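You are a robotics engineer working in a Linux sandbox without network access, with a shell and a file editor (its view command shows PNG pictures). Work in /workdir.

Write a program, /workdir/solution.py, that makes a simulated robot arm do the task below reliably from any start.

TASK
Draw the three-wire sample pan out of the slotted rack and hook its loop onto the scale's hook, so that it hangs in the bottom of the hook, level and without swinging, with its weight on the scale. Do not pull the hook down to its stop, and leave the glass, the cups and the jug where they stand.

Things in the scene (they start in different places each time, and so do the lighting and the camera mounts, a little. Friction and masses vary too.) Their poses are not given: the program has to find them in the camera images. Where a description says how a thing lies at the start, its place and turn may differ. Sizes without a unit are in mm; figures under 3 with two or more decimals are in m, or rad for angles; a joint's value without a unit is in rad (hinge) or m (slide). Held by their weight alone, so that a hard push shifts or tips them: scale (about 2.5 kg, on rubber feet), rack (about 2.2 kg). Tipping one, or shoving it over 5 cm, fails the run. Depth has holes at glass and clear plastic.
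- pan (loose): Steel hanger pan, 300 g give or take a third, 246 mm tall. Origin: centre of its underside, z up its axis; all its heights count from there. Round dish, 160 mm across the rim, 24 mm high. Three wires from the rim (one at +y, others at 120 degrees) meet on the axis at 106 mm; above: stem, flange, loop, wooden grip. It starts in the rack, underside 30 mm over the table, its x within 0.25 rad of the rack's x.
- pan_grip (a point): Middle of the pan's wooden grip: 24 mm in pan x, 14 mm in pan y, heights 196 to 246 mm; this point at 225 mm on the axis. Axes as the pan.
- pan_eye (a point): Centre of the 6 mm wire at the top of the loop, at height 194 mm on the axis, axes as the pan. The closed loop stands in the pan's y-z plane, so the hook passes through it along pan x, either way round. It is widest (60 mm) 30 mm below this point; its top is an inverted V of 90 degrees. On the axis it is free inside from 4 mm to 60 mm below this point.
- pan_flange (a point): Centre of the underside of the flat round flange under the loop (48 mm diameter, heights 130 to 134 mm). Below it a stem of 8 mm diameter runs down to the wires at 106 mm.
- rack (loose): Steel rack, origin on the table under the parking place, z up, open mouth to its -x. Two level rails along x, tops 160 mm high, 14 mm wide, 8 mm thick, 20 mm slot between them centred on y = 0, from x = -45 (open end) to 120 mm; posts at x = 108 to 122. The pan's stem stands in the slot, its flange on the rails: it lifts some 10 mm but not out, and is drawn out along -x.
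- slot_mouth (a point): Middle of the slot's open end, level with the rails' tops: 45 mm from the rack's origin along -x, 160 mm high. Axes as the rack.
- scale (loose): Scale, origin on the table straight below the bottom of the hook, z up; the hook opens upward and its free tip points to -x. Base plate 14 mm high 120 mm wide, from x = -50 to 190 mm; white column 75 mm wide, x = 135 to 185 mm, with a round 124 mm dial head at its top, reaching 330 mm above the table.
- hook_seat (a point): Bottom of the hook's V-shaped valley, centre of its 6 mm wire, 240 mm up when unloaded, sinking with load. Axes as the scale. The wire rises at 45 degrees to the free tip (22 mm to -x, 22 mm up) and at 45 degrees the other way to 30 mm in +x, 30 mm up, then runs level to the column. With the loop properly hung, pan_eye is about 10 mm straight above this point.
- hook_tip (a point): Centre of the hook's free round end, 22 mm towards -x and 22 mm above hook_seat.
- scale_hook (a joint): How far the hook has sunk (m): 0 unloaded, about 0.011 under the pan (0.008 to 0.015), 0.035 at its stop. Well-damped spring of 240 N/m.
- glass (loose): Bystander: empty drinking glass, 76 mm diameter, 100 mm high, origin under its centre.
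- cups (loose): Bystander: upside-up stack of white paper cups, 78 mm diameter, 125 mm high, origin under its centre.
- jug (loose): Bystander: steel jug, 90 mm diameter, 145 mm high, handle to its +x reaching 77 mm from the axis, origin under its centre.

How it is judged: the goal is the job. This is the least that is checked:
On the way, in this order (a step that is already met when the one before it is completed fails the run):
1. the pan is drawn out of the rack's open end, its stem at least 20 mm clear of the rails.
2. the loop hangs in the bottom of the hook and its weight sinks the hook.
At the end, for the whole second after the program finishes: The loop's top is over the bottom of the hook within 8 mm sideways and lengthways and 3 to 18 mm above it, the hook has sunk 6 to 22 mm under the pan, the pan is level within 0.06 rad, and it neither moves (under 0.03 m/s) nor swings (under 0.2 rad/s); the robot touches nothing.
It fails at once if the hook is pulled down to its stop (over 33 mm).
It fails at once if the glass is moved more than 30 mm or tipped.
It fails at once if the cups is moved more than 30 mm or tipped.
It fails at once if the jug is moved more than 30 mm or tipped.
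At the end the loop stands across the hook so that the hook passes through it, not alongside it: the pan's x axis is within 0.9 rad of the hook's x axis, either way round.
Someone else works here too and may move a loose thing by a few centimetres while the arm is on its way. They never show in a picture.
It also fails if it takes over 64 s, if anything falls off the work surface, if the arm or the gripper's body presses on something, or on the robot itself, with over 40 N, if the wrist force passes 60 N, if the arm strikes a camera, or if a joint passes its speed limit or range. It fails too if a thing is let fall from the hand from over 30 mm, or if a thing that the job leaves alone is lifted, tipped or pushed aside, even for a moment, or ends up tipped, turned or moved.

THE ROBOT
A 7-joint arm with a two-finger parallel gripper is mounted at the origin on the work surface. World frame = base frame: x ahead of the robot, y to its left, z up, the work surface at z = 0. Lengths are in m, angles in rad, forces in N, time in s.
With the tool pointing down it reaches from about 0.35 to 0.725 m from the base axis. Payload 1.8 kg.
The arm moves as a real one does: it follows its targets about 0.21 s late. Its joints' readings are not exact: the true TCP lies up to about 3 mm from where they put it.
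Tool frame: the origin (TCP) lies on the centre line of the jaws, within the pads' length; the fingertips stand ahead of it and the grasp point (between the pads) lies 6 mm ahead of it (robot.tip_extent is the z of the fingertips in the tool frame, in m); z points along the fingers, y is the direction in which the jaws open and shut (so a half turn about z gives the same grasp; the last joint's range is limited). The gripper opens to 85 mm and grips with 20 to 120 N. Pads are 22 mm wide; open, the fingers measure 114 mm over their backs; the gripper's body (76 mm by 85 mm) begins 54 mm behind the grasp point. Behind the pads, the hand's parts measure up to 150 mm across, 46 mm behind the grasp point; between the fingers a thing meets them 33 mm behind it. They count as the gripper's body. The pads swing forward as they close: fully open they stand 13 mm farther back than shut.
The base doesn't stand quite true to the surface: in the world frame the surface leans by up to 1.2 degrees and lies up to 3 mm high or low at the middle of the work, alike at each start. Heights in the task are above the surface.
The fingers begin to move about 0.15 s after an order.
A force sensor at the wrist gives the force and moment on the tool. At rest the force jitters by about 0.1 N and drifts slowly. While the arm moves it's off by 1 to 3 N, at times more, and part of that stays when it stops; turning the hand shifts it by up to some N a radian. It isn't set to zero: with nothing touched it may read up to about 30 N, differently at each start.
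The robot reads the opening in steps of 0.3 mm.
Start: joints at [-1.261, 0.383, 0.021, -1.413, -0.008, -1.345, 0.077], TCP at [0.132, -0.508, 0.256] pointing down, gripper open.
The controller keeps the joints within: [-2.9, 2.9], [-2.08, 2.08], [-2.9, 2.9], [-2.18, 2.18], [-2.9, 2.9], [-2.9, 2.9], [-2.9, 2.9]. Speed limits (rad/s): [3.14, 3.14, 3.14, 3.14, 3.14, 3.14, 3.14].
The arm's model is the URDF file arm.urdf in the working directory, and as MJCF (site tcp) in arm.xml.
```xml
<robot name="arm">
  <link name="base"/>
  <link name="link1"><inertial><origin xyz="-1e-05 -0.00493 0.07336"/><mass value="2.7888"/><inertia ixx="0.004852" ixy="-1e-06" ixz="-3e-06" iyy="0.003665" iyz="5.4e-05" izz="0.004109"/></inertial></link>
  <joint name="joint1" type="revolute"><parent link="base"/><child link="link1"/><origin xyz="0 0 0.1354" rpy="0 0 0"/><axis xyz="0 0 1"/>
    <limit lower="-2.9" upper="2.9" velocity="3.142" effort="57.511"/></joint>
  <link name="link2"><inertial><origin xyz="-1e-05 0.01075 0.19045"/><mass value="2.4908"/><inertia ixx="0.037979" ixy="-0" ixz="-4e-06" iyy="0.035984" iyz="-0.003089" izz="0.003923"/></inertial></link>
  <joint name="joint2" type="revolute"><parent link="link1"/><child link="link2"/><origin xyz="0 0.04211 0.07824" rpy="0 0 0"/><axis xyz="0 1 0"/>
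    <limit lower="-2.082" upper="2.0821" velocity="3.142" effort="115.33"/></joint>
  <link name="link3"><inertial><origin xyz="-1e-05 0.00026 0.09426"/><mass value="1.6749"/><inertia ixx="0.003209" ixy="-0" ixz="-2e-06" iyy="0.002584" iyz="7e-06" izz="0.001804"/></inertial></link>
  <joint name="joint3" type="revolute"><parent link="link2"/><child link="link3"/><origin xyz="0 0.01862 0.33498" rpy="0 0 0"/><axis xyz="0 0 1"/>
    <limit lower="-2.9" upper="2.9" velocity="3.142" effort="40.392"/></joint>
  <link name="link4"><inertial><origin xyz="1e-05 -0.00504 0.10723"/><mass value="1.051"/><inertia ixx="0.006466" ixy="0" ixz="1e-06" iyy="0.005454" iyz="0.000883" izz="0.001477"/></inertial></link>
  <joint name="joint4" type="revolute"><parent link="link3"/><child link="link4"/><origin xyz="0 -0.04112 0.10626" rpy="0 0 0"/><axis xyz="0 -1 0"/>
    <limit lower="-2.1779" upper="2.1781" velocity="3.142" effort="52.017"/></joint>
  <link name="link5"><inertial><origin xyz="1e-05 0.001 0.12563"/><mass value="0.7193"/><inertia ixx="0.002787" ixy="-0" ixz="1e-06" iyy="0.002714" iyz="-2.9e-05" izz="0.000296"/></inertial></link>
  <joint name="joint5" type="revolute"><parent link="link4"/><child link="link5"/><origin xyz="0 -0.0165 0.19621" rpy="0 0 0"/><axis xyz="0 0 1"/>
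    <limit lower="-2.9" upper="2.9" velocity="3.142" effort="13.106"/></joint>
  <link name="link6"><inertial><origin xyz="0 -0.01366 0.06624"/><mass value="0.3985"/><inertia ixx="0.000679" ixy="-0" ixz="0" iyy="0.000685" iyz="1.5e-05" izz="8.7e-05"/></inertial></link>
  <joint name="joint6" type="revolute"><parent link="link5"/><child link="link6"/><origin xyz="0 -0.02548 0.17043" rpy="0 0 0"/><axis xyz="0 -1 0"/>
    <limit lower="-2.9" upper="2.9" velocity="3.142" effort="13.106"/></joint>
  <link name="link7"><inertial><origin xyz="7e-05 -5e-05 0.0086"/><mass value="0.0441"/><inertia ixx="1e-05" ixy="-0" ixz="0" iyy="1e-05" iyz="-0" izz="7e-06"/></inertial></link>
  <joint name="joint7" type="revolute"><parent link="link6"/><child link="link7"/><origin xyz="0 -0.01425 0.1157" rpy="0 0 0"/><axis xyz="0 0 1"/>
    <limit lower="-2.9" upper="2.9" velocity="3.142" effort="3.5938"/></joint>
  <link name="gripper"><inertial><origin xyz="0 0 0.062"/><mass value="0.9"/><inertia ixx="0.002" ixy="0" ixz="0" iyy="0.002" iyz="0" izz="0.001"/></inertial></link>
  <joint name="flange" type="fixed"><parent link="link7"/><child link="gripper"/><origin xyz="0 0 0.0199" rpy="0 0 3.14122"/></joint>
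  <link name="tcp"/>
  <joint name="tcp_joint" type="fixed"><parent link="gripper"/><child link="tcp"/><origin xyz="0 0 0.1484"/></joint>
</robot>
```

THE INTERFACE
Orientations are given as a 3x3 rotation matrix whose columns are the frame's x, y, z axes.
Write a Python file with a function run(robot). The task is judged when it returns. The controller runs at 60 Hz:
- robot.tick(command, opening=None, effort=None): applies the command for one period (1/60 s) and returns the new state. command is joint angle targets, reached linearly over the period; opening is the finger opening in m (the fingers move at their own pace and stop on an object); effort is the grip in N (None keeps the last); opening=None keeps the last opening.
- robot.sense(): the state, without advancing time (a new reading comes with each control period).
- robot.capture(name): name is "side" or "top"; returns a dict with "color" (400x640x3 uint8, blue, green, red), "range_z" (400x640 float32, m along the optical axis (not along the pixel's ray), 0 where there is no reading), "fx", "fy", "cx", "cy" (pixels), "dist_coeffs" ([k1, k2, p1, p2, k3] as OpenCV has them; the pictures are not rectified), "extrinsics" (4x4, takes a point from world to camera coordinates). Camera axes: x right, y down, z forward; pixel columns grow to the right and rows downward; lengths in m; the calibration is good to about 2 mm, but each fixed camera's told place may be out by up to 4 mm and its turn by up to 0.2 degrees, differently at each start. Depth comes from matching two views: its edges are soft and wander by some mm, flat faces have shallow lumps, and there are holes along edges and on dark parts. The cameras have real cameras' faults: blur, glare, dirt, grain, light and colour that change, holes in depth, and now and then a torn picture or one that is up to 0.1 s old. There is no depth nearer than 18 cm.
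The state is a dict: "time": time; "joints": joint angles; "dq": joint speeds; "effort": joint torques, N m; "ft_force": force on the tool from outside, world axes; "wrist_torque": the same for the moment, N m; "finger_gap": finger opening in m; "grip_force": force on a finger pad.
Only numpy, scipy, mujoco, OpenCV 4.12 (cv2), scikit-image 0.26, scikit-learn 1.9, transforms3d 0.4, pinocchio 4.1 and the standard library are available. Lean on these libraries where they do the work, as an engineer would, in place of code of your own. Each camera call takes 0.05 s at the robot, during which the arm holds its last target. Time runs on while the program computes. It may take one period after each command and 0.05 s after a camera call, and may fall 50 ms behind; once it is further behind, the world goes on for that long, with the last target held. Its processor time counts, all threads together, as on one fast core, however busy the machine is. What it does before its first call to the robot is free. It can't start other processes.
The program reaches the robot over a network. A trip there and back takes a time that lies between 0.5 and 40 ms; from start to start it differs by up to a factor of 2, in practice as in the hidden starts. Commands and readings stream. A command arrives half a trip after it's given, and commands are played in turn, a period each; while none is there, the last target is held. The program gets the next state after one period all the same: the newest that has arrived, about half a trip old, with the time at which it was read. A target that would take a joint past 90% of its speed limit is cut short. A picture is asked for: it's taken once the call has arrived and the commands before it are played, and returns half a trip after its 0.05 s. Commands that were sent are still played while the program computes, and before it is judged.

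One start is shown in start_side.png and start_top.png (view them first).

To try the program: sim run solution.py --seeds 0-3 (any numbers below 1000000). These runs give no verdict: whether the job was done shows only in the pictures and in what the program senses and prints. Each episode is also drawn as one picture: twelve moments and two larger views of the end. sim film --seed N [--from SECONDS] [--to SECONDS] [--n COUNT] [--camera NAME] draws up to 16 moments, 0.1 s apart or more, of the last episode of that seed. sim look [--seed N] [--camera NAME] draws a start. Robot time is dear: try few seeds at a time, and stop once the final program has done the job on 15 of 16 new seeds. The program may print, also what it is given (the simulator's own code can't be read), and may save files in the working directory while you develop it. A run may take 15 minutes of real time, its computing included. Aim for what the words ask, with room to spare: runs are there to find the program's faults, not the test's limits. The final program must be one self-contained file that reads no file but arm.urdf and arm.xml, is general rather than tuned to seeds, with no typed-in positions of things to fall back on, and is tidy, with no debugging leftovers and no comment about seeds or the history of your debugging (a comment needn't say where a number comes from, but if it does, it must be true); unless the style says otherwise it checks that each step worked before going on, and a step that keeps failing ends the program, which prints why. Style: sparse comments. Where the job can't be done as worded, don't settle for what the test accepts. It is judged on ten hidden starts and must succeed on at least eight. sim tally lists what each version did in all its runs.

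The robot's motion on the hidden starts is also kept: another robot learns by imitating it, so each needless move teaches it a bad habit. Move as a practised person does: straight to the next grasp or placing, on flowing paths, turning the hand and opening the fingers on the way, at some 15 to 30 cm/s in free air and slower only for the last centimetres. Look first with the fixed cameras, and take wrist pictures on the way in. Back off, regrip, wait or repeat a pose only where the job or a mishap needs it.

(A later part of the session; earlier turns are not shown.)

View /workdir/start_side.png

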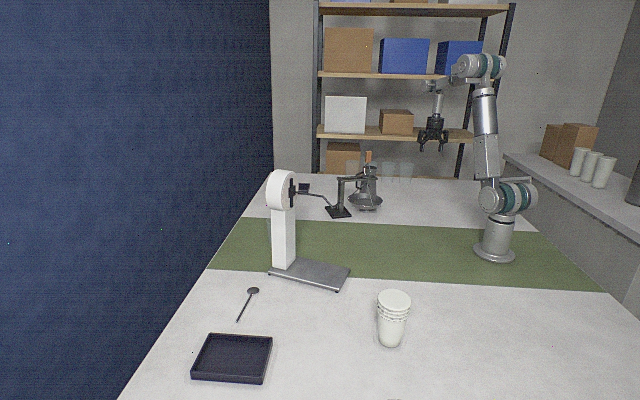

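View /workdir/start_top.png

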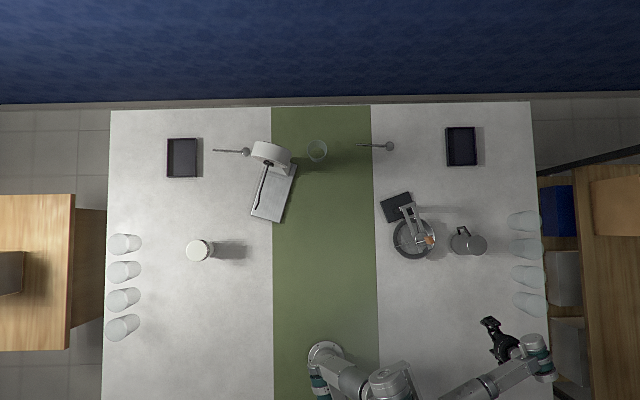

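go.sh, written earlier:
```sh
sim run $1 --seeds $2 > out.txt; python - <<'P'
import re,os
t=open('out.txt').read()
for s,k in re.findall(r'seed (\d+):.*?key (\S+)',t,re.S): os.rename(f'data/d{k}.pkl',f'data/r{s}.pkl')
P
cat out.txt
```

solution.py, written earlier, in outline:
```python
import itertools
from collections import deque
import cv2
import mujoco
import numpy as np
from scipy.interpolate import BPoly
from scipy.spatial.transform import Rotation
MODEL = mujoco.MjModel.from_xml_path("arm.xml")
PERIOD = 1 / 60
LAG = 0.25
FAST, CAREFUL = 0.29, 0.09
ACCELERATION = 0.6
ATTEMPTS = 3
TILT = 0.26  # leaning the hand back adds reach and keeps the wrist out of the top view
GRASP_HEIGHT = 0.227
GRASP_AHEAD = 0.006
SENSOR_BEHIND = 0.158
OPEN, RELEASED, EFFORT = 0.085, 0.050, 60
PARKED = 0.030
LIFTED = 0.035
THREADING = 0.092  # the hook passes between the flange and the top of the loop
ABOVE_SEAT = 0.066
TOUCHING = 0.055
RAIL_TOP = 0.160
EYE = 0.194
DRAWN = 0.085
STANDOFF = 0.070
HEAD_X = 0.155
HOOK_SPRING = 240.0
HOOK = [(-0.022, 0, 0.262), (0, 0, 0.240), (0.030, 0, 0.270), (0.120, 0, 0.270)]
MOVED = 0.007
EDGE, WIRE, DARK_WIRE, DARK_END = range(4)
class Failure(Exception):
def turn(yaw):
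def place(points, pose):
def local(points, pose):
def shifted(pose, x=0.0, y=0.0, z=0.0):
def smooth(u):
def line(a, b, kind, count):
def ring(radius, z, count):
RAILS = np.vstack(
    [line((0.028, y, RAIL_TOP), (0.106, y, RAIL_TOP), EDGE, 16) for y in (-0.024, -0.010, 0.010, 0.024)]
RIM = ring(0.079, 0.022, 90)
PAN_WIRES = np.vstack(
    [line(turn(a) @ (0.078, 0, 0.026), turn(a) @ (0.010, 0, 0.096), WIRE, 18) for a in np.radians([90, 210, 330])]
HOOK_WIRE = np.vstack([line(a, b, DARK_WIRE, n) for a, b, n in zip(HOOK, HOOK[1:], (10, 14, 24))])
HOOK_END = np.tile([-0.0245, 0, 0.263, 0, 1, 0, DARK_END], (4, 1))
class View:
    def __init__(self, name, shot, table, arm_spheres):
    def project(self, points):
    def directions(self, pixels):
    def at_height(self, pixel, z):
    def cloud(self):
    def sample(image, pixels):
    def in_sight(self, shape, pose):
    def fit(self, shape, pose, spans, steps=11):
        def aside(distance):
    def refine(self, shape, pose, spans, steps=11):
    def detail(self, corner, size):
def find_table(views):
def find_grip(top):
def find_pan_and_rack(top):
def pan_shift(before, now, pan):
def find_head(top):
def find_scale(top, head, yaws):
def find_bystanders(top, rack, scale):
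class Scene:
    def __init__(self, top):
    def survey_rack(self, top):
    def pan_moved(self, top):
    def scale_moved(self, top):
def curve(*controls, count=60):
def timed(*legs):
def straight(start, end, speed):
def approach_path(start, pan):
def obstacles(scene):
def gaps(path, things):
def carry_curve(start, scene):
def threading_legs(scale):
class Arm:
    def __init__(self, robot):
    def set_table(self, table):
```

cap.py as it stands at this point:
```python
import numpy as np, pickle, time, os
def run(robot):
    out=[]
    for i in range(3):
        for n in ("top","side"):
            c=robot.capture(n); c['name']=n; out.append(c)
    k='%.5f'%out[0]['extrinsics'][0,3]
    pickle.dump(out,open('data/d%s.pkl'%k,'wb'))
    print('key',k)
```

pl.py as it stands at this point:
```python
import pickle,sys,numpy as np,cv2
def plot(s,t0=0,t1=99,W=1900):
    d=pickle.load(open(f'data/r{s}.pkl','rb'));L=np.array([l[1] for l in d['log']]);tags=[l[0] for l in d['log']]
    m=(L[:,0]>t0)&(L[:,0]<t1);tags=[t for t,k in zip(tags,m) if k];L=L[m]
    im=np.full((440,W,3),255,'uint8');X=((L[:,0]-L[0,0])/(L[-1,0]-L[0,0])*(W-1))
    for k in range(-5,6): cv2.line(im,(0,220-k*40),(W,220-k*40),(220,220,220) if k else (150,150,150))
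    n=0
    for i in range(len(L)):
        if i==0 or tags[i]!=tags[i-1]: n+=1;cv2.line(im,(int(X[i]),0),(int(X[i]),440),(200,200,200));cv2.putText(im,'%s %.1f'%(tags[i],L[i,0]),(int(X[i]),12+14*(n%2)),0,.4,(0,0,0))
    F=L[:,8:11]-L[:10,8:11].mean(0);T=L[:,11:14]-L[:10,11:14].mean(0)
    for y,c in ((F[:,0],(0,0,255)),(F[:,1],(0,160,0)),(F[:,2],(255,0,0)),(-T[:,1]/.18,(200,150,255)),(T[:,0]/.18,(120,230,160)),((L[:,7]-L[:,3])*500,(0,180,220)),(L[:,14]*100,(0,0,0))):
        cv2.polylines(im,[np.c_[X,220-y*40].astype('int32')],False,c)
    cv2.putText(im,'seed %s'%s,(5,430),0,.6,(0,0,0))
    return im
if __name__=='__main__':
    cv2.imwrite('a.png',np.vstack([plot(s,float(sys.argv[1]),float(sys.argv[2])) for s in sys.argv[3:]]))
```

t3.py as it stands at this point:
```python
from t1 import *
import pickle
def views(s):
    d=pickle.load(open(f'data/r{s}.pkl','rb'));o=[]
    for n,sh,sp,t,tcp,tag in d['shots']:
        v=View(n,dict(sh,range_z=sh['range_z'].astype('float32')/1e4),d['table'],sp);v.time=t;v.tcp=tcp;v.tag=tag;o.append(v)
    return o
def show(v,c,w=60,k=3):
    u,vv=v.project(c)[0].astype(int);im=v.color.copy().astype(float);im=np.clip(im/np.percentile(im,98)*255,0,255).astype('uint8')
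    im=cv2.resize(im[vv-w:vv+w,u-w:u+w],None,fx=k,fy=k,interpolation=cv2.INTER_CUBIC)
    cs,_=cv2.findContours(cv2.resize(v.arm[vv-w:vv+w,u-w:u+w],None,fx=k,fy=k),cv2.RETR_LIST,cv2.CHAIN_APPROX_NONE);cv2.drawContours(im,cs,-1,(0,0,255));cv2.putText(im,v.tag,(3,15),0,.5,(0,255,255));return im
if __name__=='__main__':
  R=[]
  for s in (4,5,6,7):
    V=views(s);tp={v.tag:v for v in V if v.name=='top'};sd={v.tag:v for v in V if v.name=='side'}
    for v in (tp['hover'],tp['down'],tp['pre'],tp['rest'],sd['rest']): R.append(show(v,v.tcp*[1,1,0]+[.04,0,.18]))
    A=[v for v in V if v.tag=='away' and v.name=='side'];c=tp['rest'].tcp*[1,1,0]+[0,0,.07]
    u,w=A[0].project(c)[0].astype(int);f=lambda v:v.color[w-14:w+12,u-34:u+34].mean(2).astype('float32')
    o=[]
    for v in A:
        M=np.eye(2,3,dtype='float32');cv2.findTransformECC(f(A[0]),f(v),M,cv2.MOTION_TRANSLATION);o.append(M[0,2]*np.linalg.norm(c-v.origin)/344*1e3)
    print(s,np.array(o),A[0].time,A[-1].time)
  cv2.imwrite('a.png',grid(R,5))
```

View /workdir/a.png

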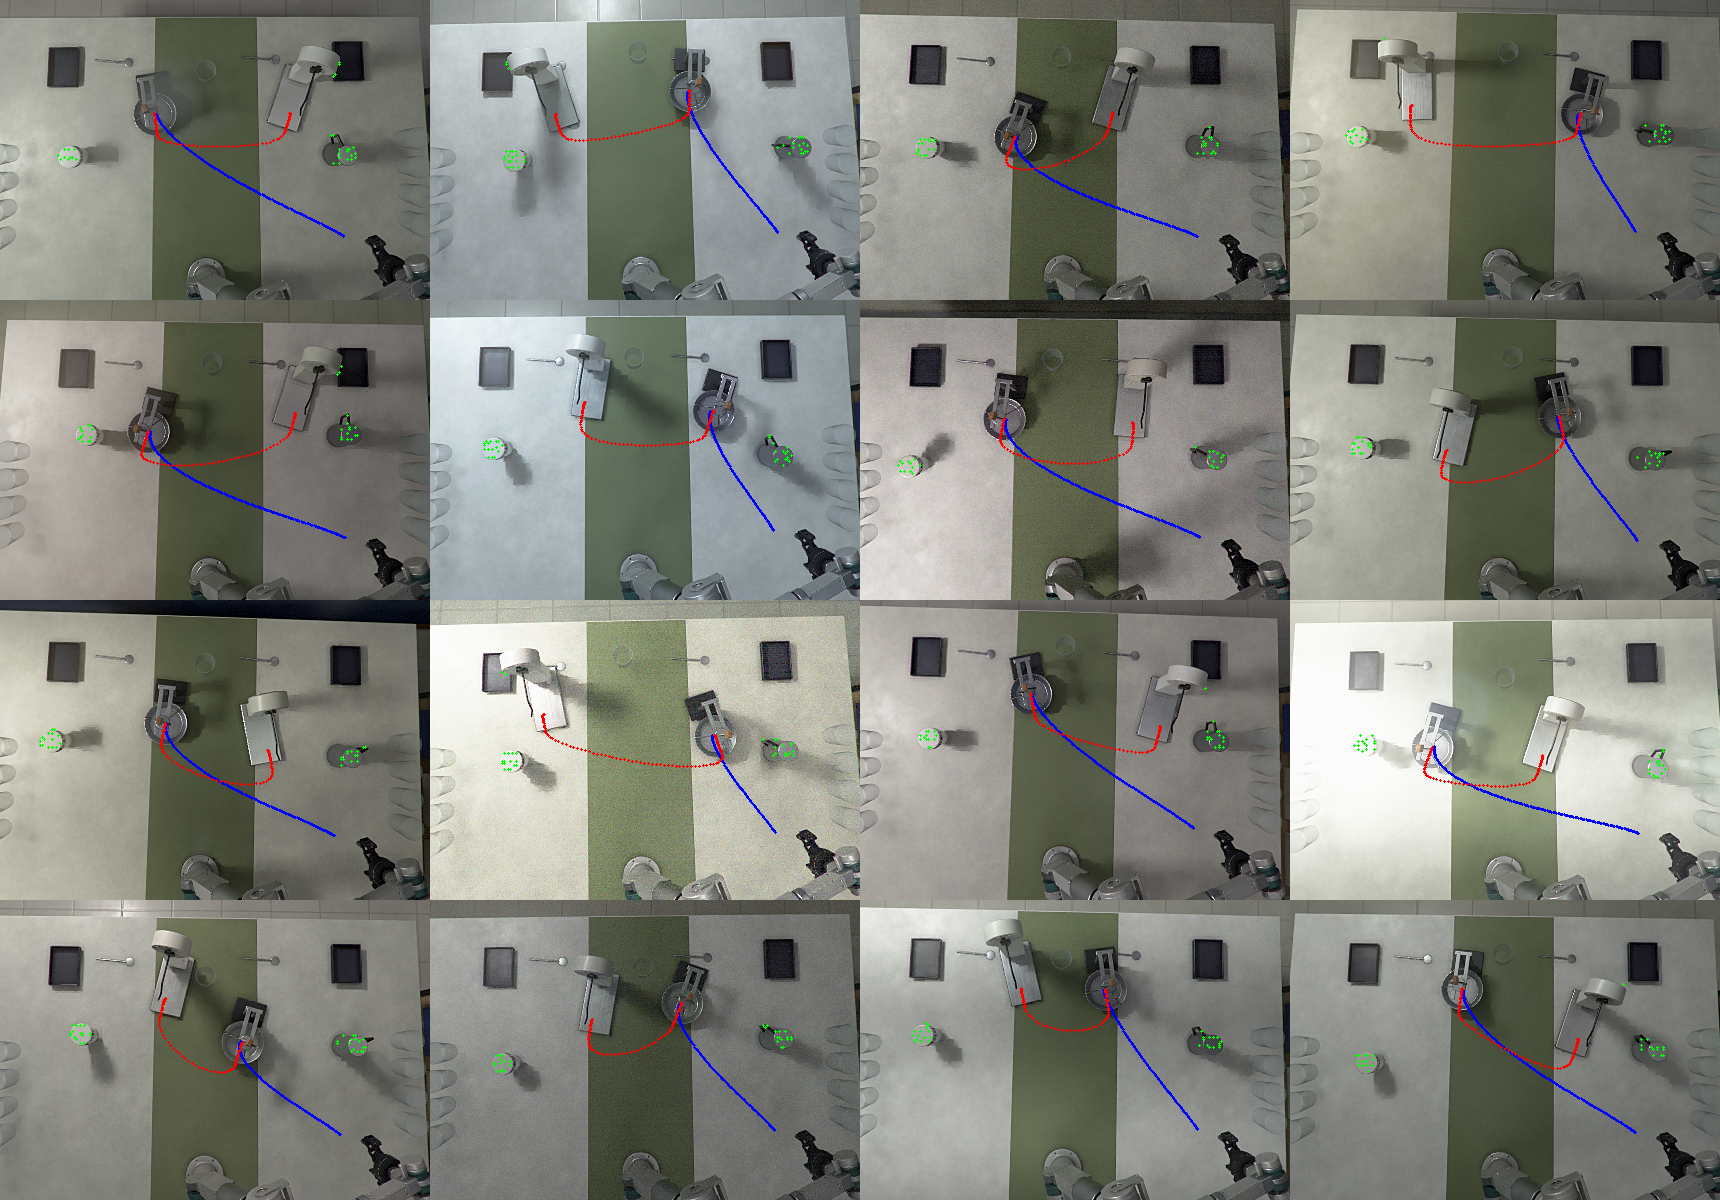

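```bash
cd /workdir; cat > dev.py <<'E'

import pickle
np.set_printoptions(precision=1,suppress=True,linewidth=200)
SHOTS=[];LOG=[];TAG=[''];G={}
_step=Arm.step
def step(s,*a,**k):
    _step(s,*a,**k);G['arm']=s;st=s.state
    LOG.append((TAG[0],np.r_[st['time'],s.pose,s.measured()[:3],s.readings[-1],st['finger_gap'],st['grip_force'],s.felt()]))
Arm.step=step
def look(s,name='top'):
    shot=s.robot.capture(name);s.state=s.robot.sense();sp=s.spheres()
    SHOTS.append((name,shot,sp,s.state['time'],s.measured()[:3]+[0,0,.22],TAG[0]));return View(name,shot,s.table,sp)
Arm.look=look
def wrap(n):
    f=globals()[n]
    def g(*a):
        TAG[0]=n;r=f(*a)
        if n in('thread','seat'): print(n,r,'t %.1f'%a[0].state['time'],'off',local(a[0].pose,G['sc'].scale)*1e3,'gap %.1f'%(a[0].state['finger_gap']*1e3),*(['W %.2f'%a[2]] if n=='seat' else []))
        TAG[0]='';return r
    globals()[n]=g
for n in 'reach_grip draw_and_carry thread seat back_off let_go'.split(): wrap(n)
_pm=Scene.pan_moved;_sm=Scene.scale_moved;_ps=pan_shift
def pan_shift(*a):
    r=_ps(*a);G.setdefault('ps',[]).append(None if r is None else r[:2]*1e3);return r
def pm(s,t):
    G['sc']=s;r=_pm(s,t)
    if r: print('PAN MOVED',s.pan*1e3,s.rack*1e3)
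    return r
def sm(s,t):
    G.setdefault('hs',[]).append((find_head(t)-s.head)[:2]*1e3);o=s.scale;r=_sm(s,t)
    if r: print('SCALE MOVED',(s.scale-o)*1e3)
    return r
Scene.pan_moved=pm;Scene.scale_moved=sm
_run=run
def run(robot):
    try:
        _run(robot);arm=G['arm'];sc=G['sc']
        print('done %.1f'%arm.state['time'],'pan',sc.pan*1e3,'scale',sc.scale*1e3,'ps',*G['ps'],'hs',*G.get('hs',[]))
        TAG[0]='after';o=[]
        for n in ('side','top'):
            A=[arm.look(n) for i in range(8)];c=sc.scale[:3]+[0,0,.06]
            u,w=A[0].project(c)[0].astype(int);k=int(.09*350/np.linalg.norm(c-A[0].origin));h=k//2 if n=='side' else k
            f=lambda v:v.color[w-h:w+h,u-k:u+k].mean(2).astype('float32');m=1-A[0].arm[w-h:w+h,u-k:u+k];d=[]
            for v in A:
                M=np.eye(2,3,dtype='float32')
                try: cv2.findTransformECC(f(A[0]),f(v),M,cv2.MOTION_TRANSLATION,(3,30,1e-4),m,3)
                except cv2.error: pass
                d.append(M[0,2]*np.linalg.norm(c-v.origin)/350*1e3)
            o.append(np.ptp(d));del SHOTS[-7:]
            if n=='top': p,mt=A[0].refine(RIM,sc.scale+[0,0,.044,0],(.012,.012,0,0),17)
        print('swing p-p mm',np.array(o),'dish-seat',local(p,sc.scale)[:2]*1e3,'%.2f'%mt)
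    finally:
        k='%.6f'%SHOTS[1][1]['extrinsics'][0,3];print('key',k)
        pickle.dump(dict(shots=[(s[0],dict(s[1],range_z=(s[1]['range_z']*1e4).clip(0,65000).astype('uint16')),*s[2:]) for s in SHOTS],log=LOG,table=G['arm'].table),open('data/d%s.pkl'%k,'wb'))
E
sed -i 's/^cat out.txt/grep -vE "key|printed|drawn" out.txt | sed "s|(forces.*limit)||"/' go.sh
sed -i 's/(-T\[:,1\]\/.18,/(L[:,16],/; s/(T\[:,0\]\/.18,/(L[:,17],/; s/(F\[:,0\],(0,0,255)),(F\[:,1\],(0,160,0)),//; s/(200,150,255)/(0,0,255)/; s/(120,230,160)/(0,160,0)/; s/((L\[:,7\]-L\[:,3\])\*500,/(np.r_[0,np.linalg.norm(np.diff(L[:,5:8],axis=0),axis=1)\/np.diff(L[:,0]).clip(.01)]*15,/' pl.py
cat solution.py dev.py > e2.py; bash go.sh e2.py 0-3; python pl.py 0 32 0 1 2 3
```

View /workdir/a.png

```text
seed 0: ran (17.62 s)
  peaks : {'wrist_N': 3.6, 'joint_speed': 0.27}
    thread True t 9.3 off [ 0.  0. 66.] gap 13.4
    seat True t 13.5 off [ 3.2 -1.1 51. ] gap 13.4 W 2.84
    The pan hangs on the hook.
    done 15.0 pan [600.3 190.3  30.  339.7] scale [ 595.8 -302.9    0.  -342. ] ps [ 0. -0.] [ 0. -0.] hs [ 1.8 -0.2] [1.1 0.3]
    swing p-p mm [0.1 0.3] dish-seat [-0.  -2.1] 0.50
seed 1: ran (8.55 s)
  peaks : {'wrist_N': 1.2, 'joint_speed': 0.21}
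    PAN MOVED [ 710.2 -186.7   30.  -182.8] [ 721.8 -192.6    0.   -85.3]
    PAN MOVED [ 680.3 -193.8   30.  -122.8] [ 692.1 -196.5    0.   -25.3]
    PAN MOVED [ 735.  -199.3   30.  -152.8] [ 746.8 -202.     0.   -55.3]
    PAN MOVED [ 678.5 -194.6   30.  -152.8] [ 690.3 -197.3    0.   -55.3]
    Stopped: the pan does not stay in place.
    done 6.1 pan [ 678.5 -194.6   30.  -152.8] scale [597.5 305.6   0.  304. ] ps [26.8 -1. ] [-3.8  0.1] [53.6 -5.7] [ 0. -0.] hs
    swing p-p mm [0.4 0.1] dish-seat [10.8  7.8] 0.17
seed 2: ran (14.66 s)
  peaks : {'wrist_N': 4.61, 'joint_speed': 0.48}
    thread True t 9.0 off [ 0.  0. 66.] gap 13.4
    seat True t 10.7 off [-0.7 -0.1 45.8] gap 13.4 W 3.90
    The pan hangs on the hook.
    done 12.2 pan [ 511.7  185.9   30.  -353.4] scale [ 602.2 -171.3    0.  -284. ] ps [ 0. -0.] [ 0. -0.] hs [0.1 2. ] [ 0.3 -0.3]
    swing p-p mm [0.3 0.5] dish-seat [-3.  -5.4] 0.44
seed 3: ran (18.02 s)
  peaks : {'wrist_N': 3.45, 'joint_speed': 0.74}; upsets: ['scale was moved 25 mm at 8.5 s']
    thread True t 8.6 off [ 0.  0. 66.] gap 13.4
    seat True t 14.0 off [-20.3   9.8  48. ] gap 13.4 W 2.57
    SCALE MOVED [-23.1   1.1   0.   14. ]
    The pan hangs on the hook.
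    done 15.5 pan [ 583.3 -292.6   30.  -268.1] scale [573.6 336.1   0.   68. ] ps [-0.  0.] [-0.  0.] hs [ 0.1 -0.6] [-24.5   4.9]
    swing p-p mm [0.1 0. ] dish-seat [0.9 5.1] 0.57
4 run
```

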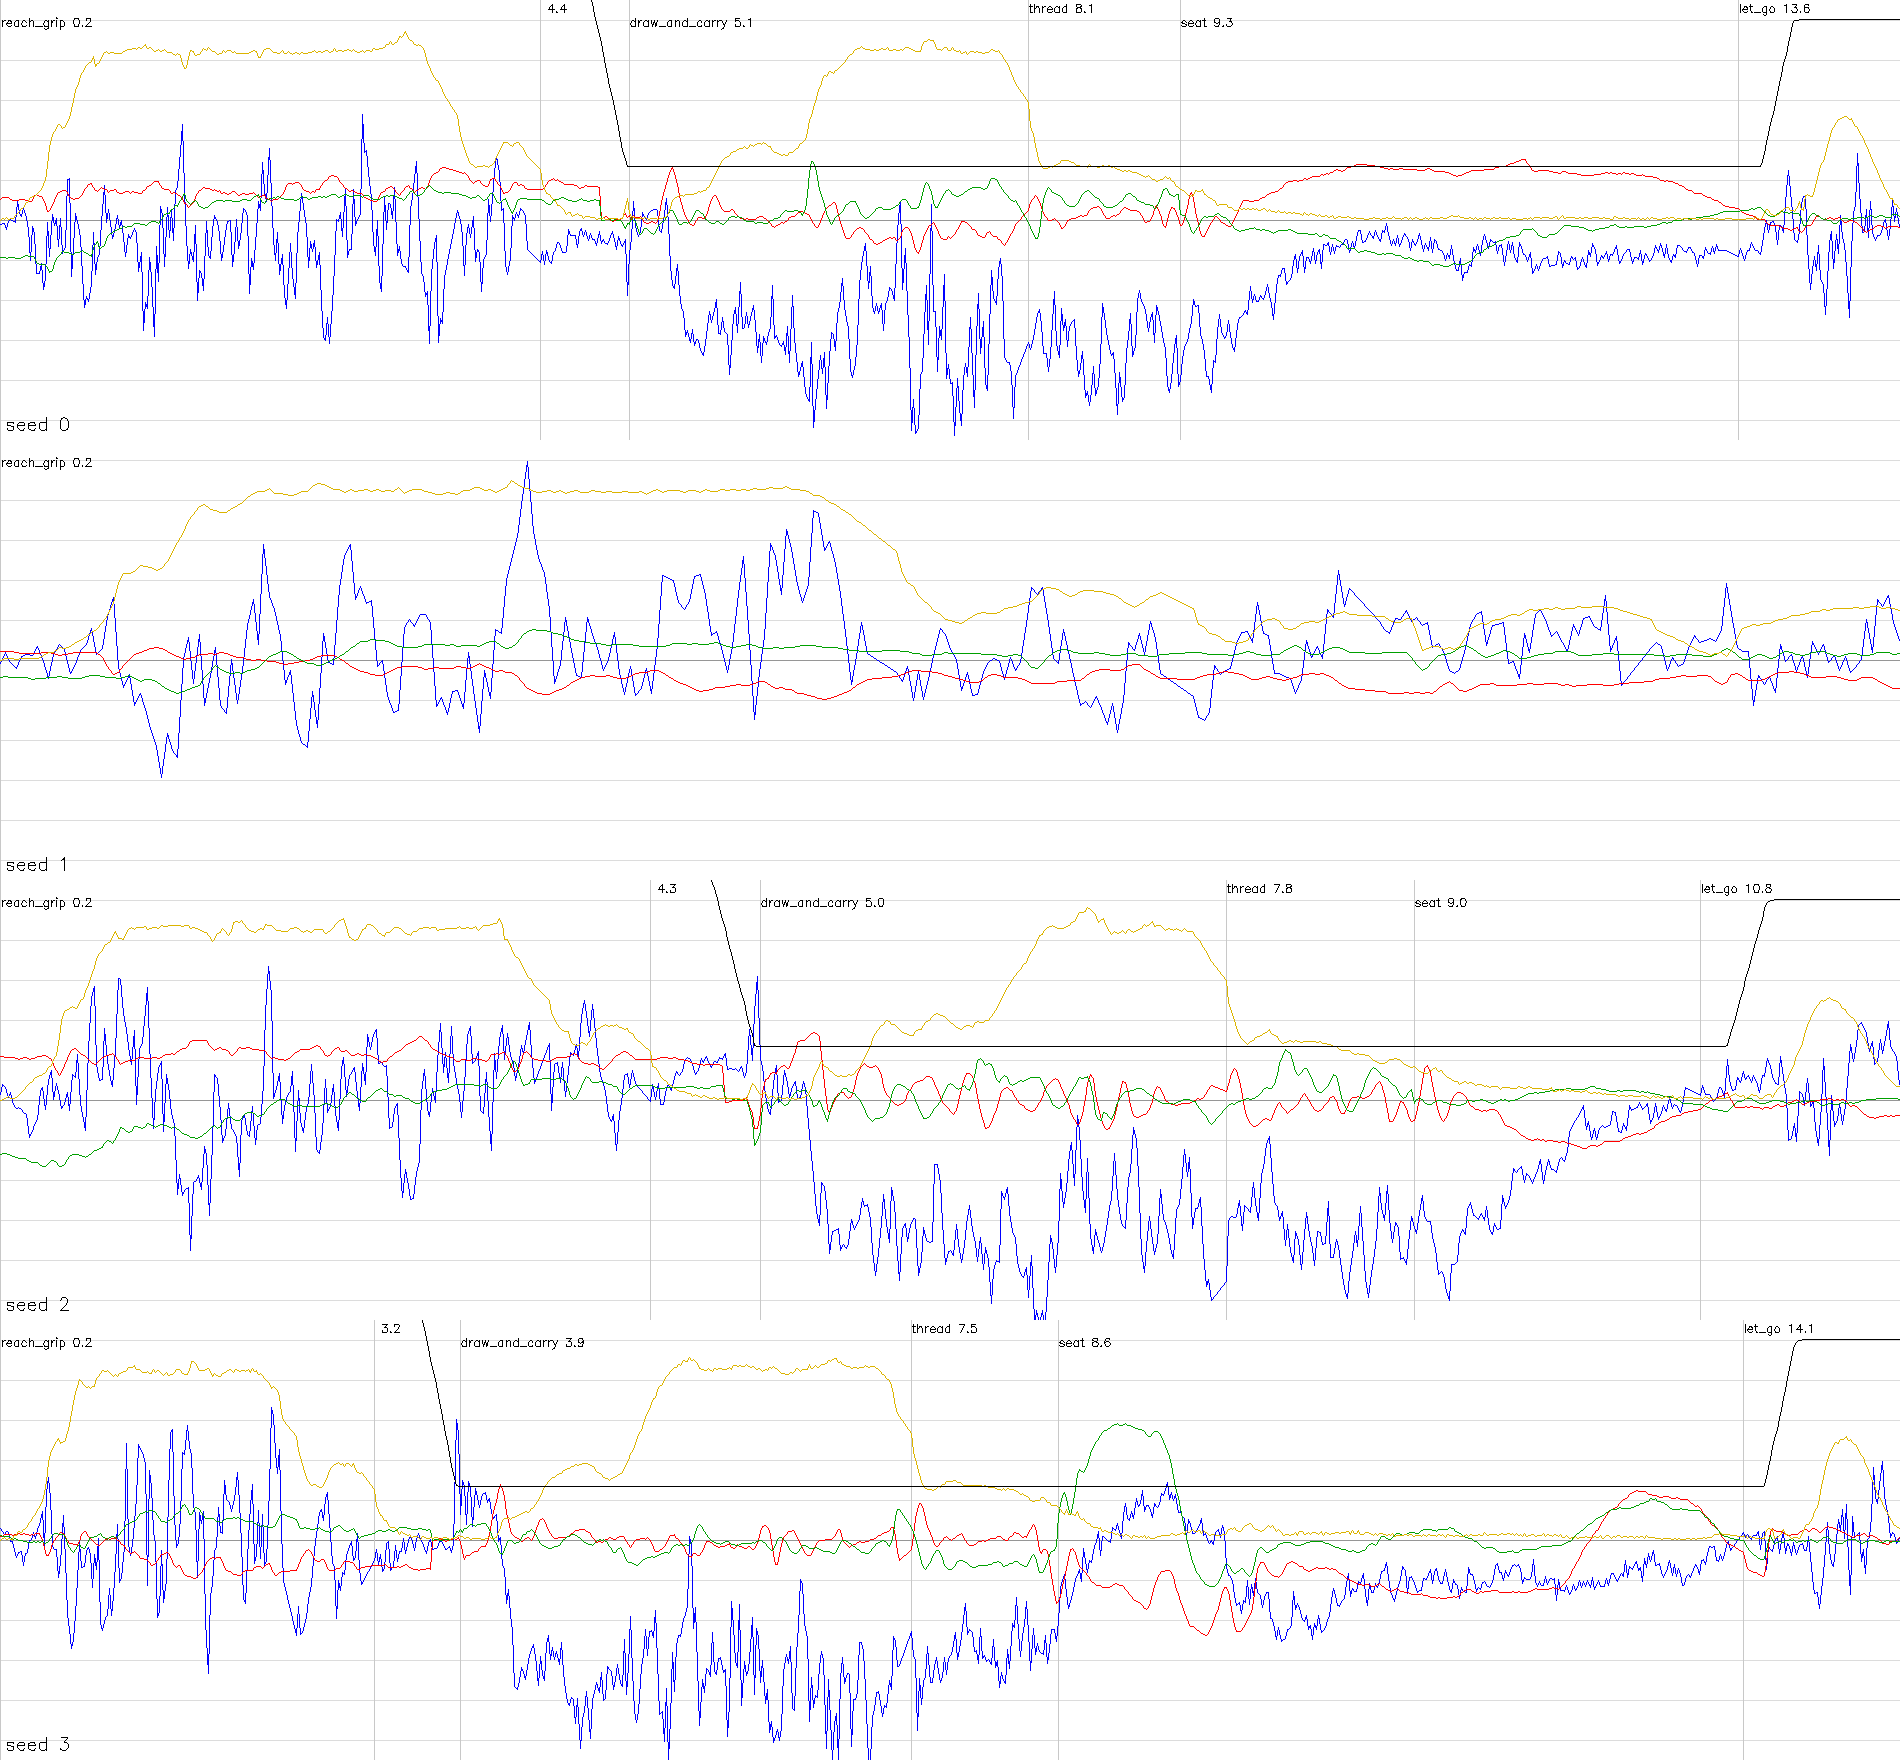

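```bash
cd /workdir; cat > t3.py <<'E'
from solution import *
import pickle,sys
def grid(R,n=4): return np.vstack([np.hstack(R[i*n:i*n+n]) for i in range(len(R)//n)])
def views(s):
    d=pickle.load(open(f'data/r{s}.pkl','rb'));o=[]
    for i,(n,sh,sp,t,tcp,tag) in enumerate(d['shots']):
        v=View(n,dict(sh,range_z=sh['range_z'].astype('float32')/1e4),d['table'],sp);v.time=t;v.tcp=tcp;v.tag=tag;o.append(v)
    return o
def show(v,c,w=60,k=3):
    u,vv=v.project(c)[0].astype(int);im=v.color.copy().astype(float);im=np.clip(im/np.percentile(im,98)*255,0,255).astype('uint8')
    im=cv2.resize(im[vv-w:vv+w,u-w:u+w],None,fx=k,fy=k,interpolation=cv2.INTER_CUBIC)
    cs,_=cv2.findContours(cv2.resize(v.arm[vv-w:vv+w,u-w:u+w],None,fx=k,fy=k),cv2.RETR_LIST,cv2.CHAIN_APPROX_NONE);cv2.drawContours(im,cs,-1,(0,0,255));cv2.putText(im,v.tag+' %.1f'%v.time,(3,15),0,.5,(0,255,255));return im
if __name__=='__main__':
  R=[]
  for s in sys.argv[1:]:
    V=[v for v in views(s)[3:] if v.name=='top'][:5]
    for v in V: R.append(show(v,v.tcp*[1,1,0]+[.04,0,.18]))
  cv2.imwrite('a.png',grid(R,5))
E
python t3.py 0 1 2 3; python - <<'E'
import pickle,numpy as np
for s in (2,3):
    d=pickle.load(open(f'data/r{s}.pkl','rb'));L=np.array([l[1] for l in d['log']]);w=np.diff(L[:,4])*60;i=abs(w).argmax();print(w[i],L[i,0])
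E
```

View /workdir/a.png

```text
0.35095304588477205 2.1667
0.656658077261778 1.225
```

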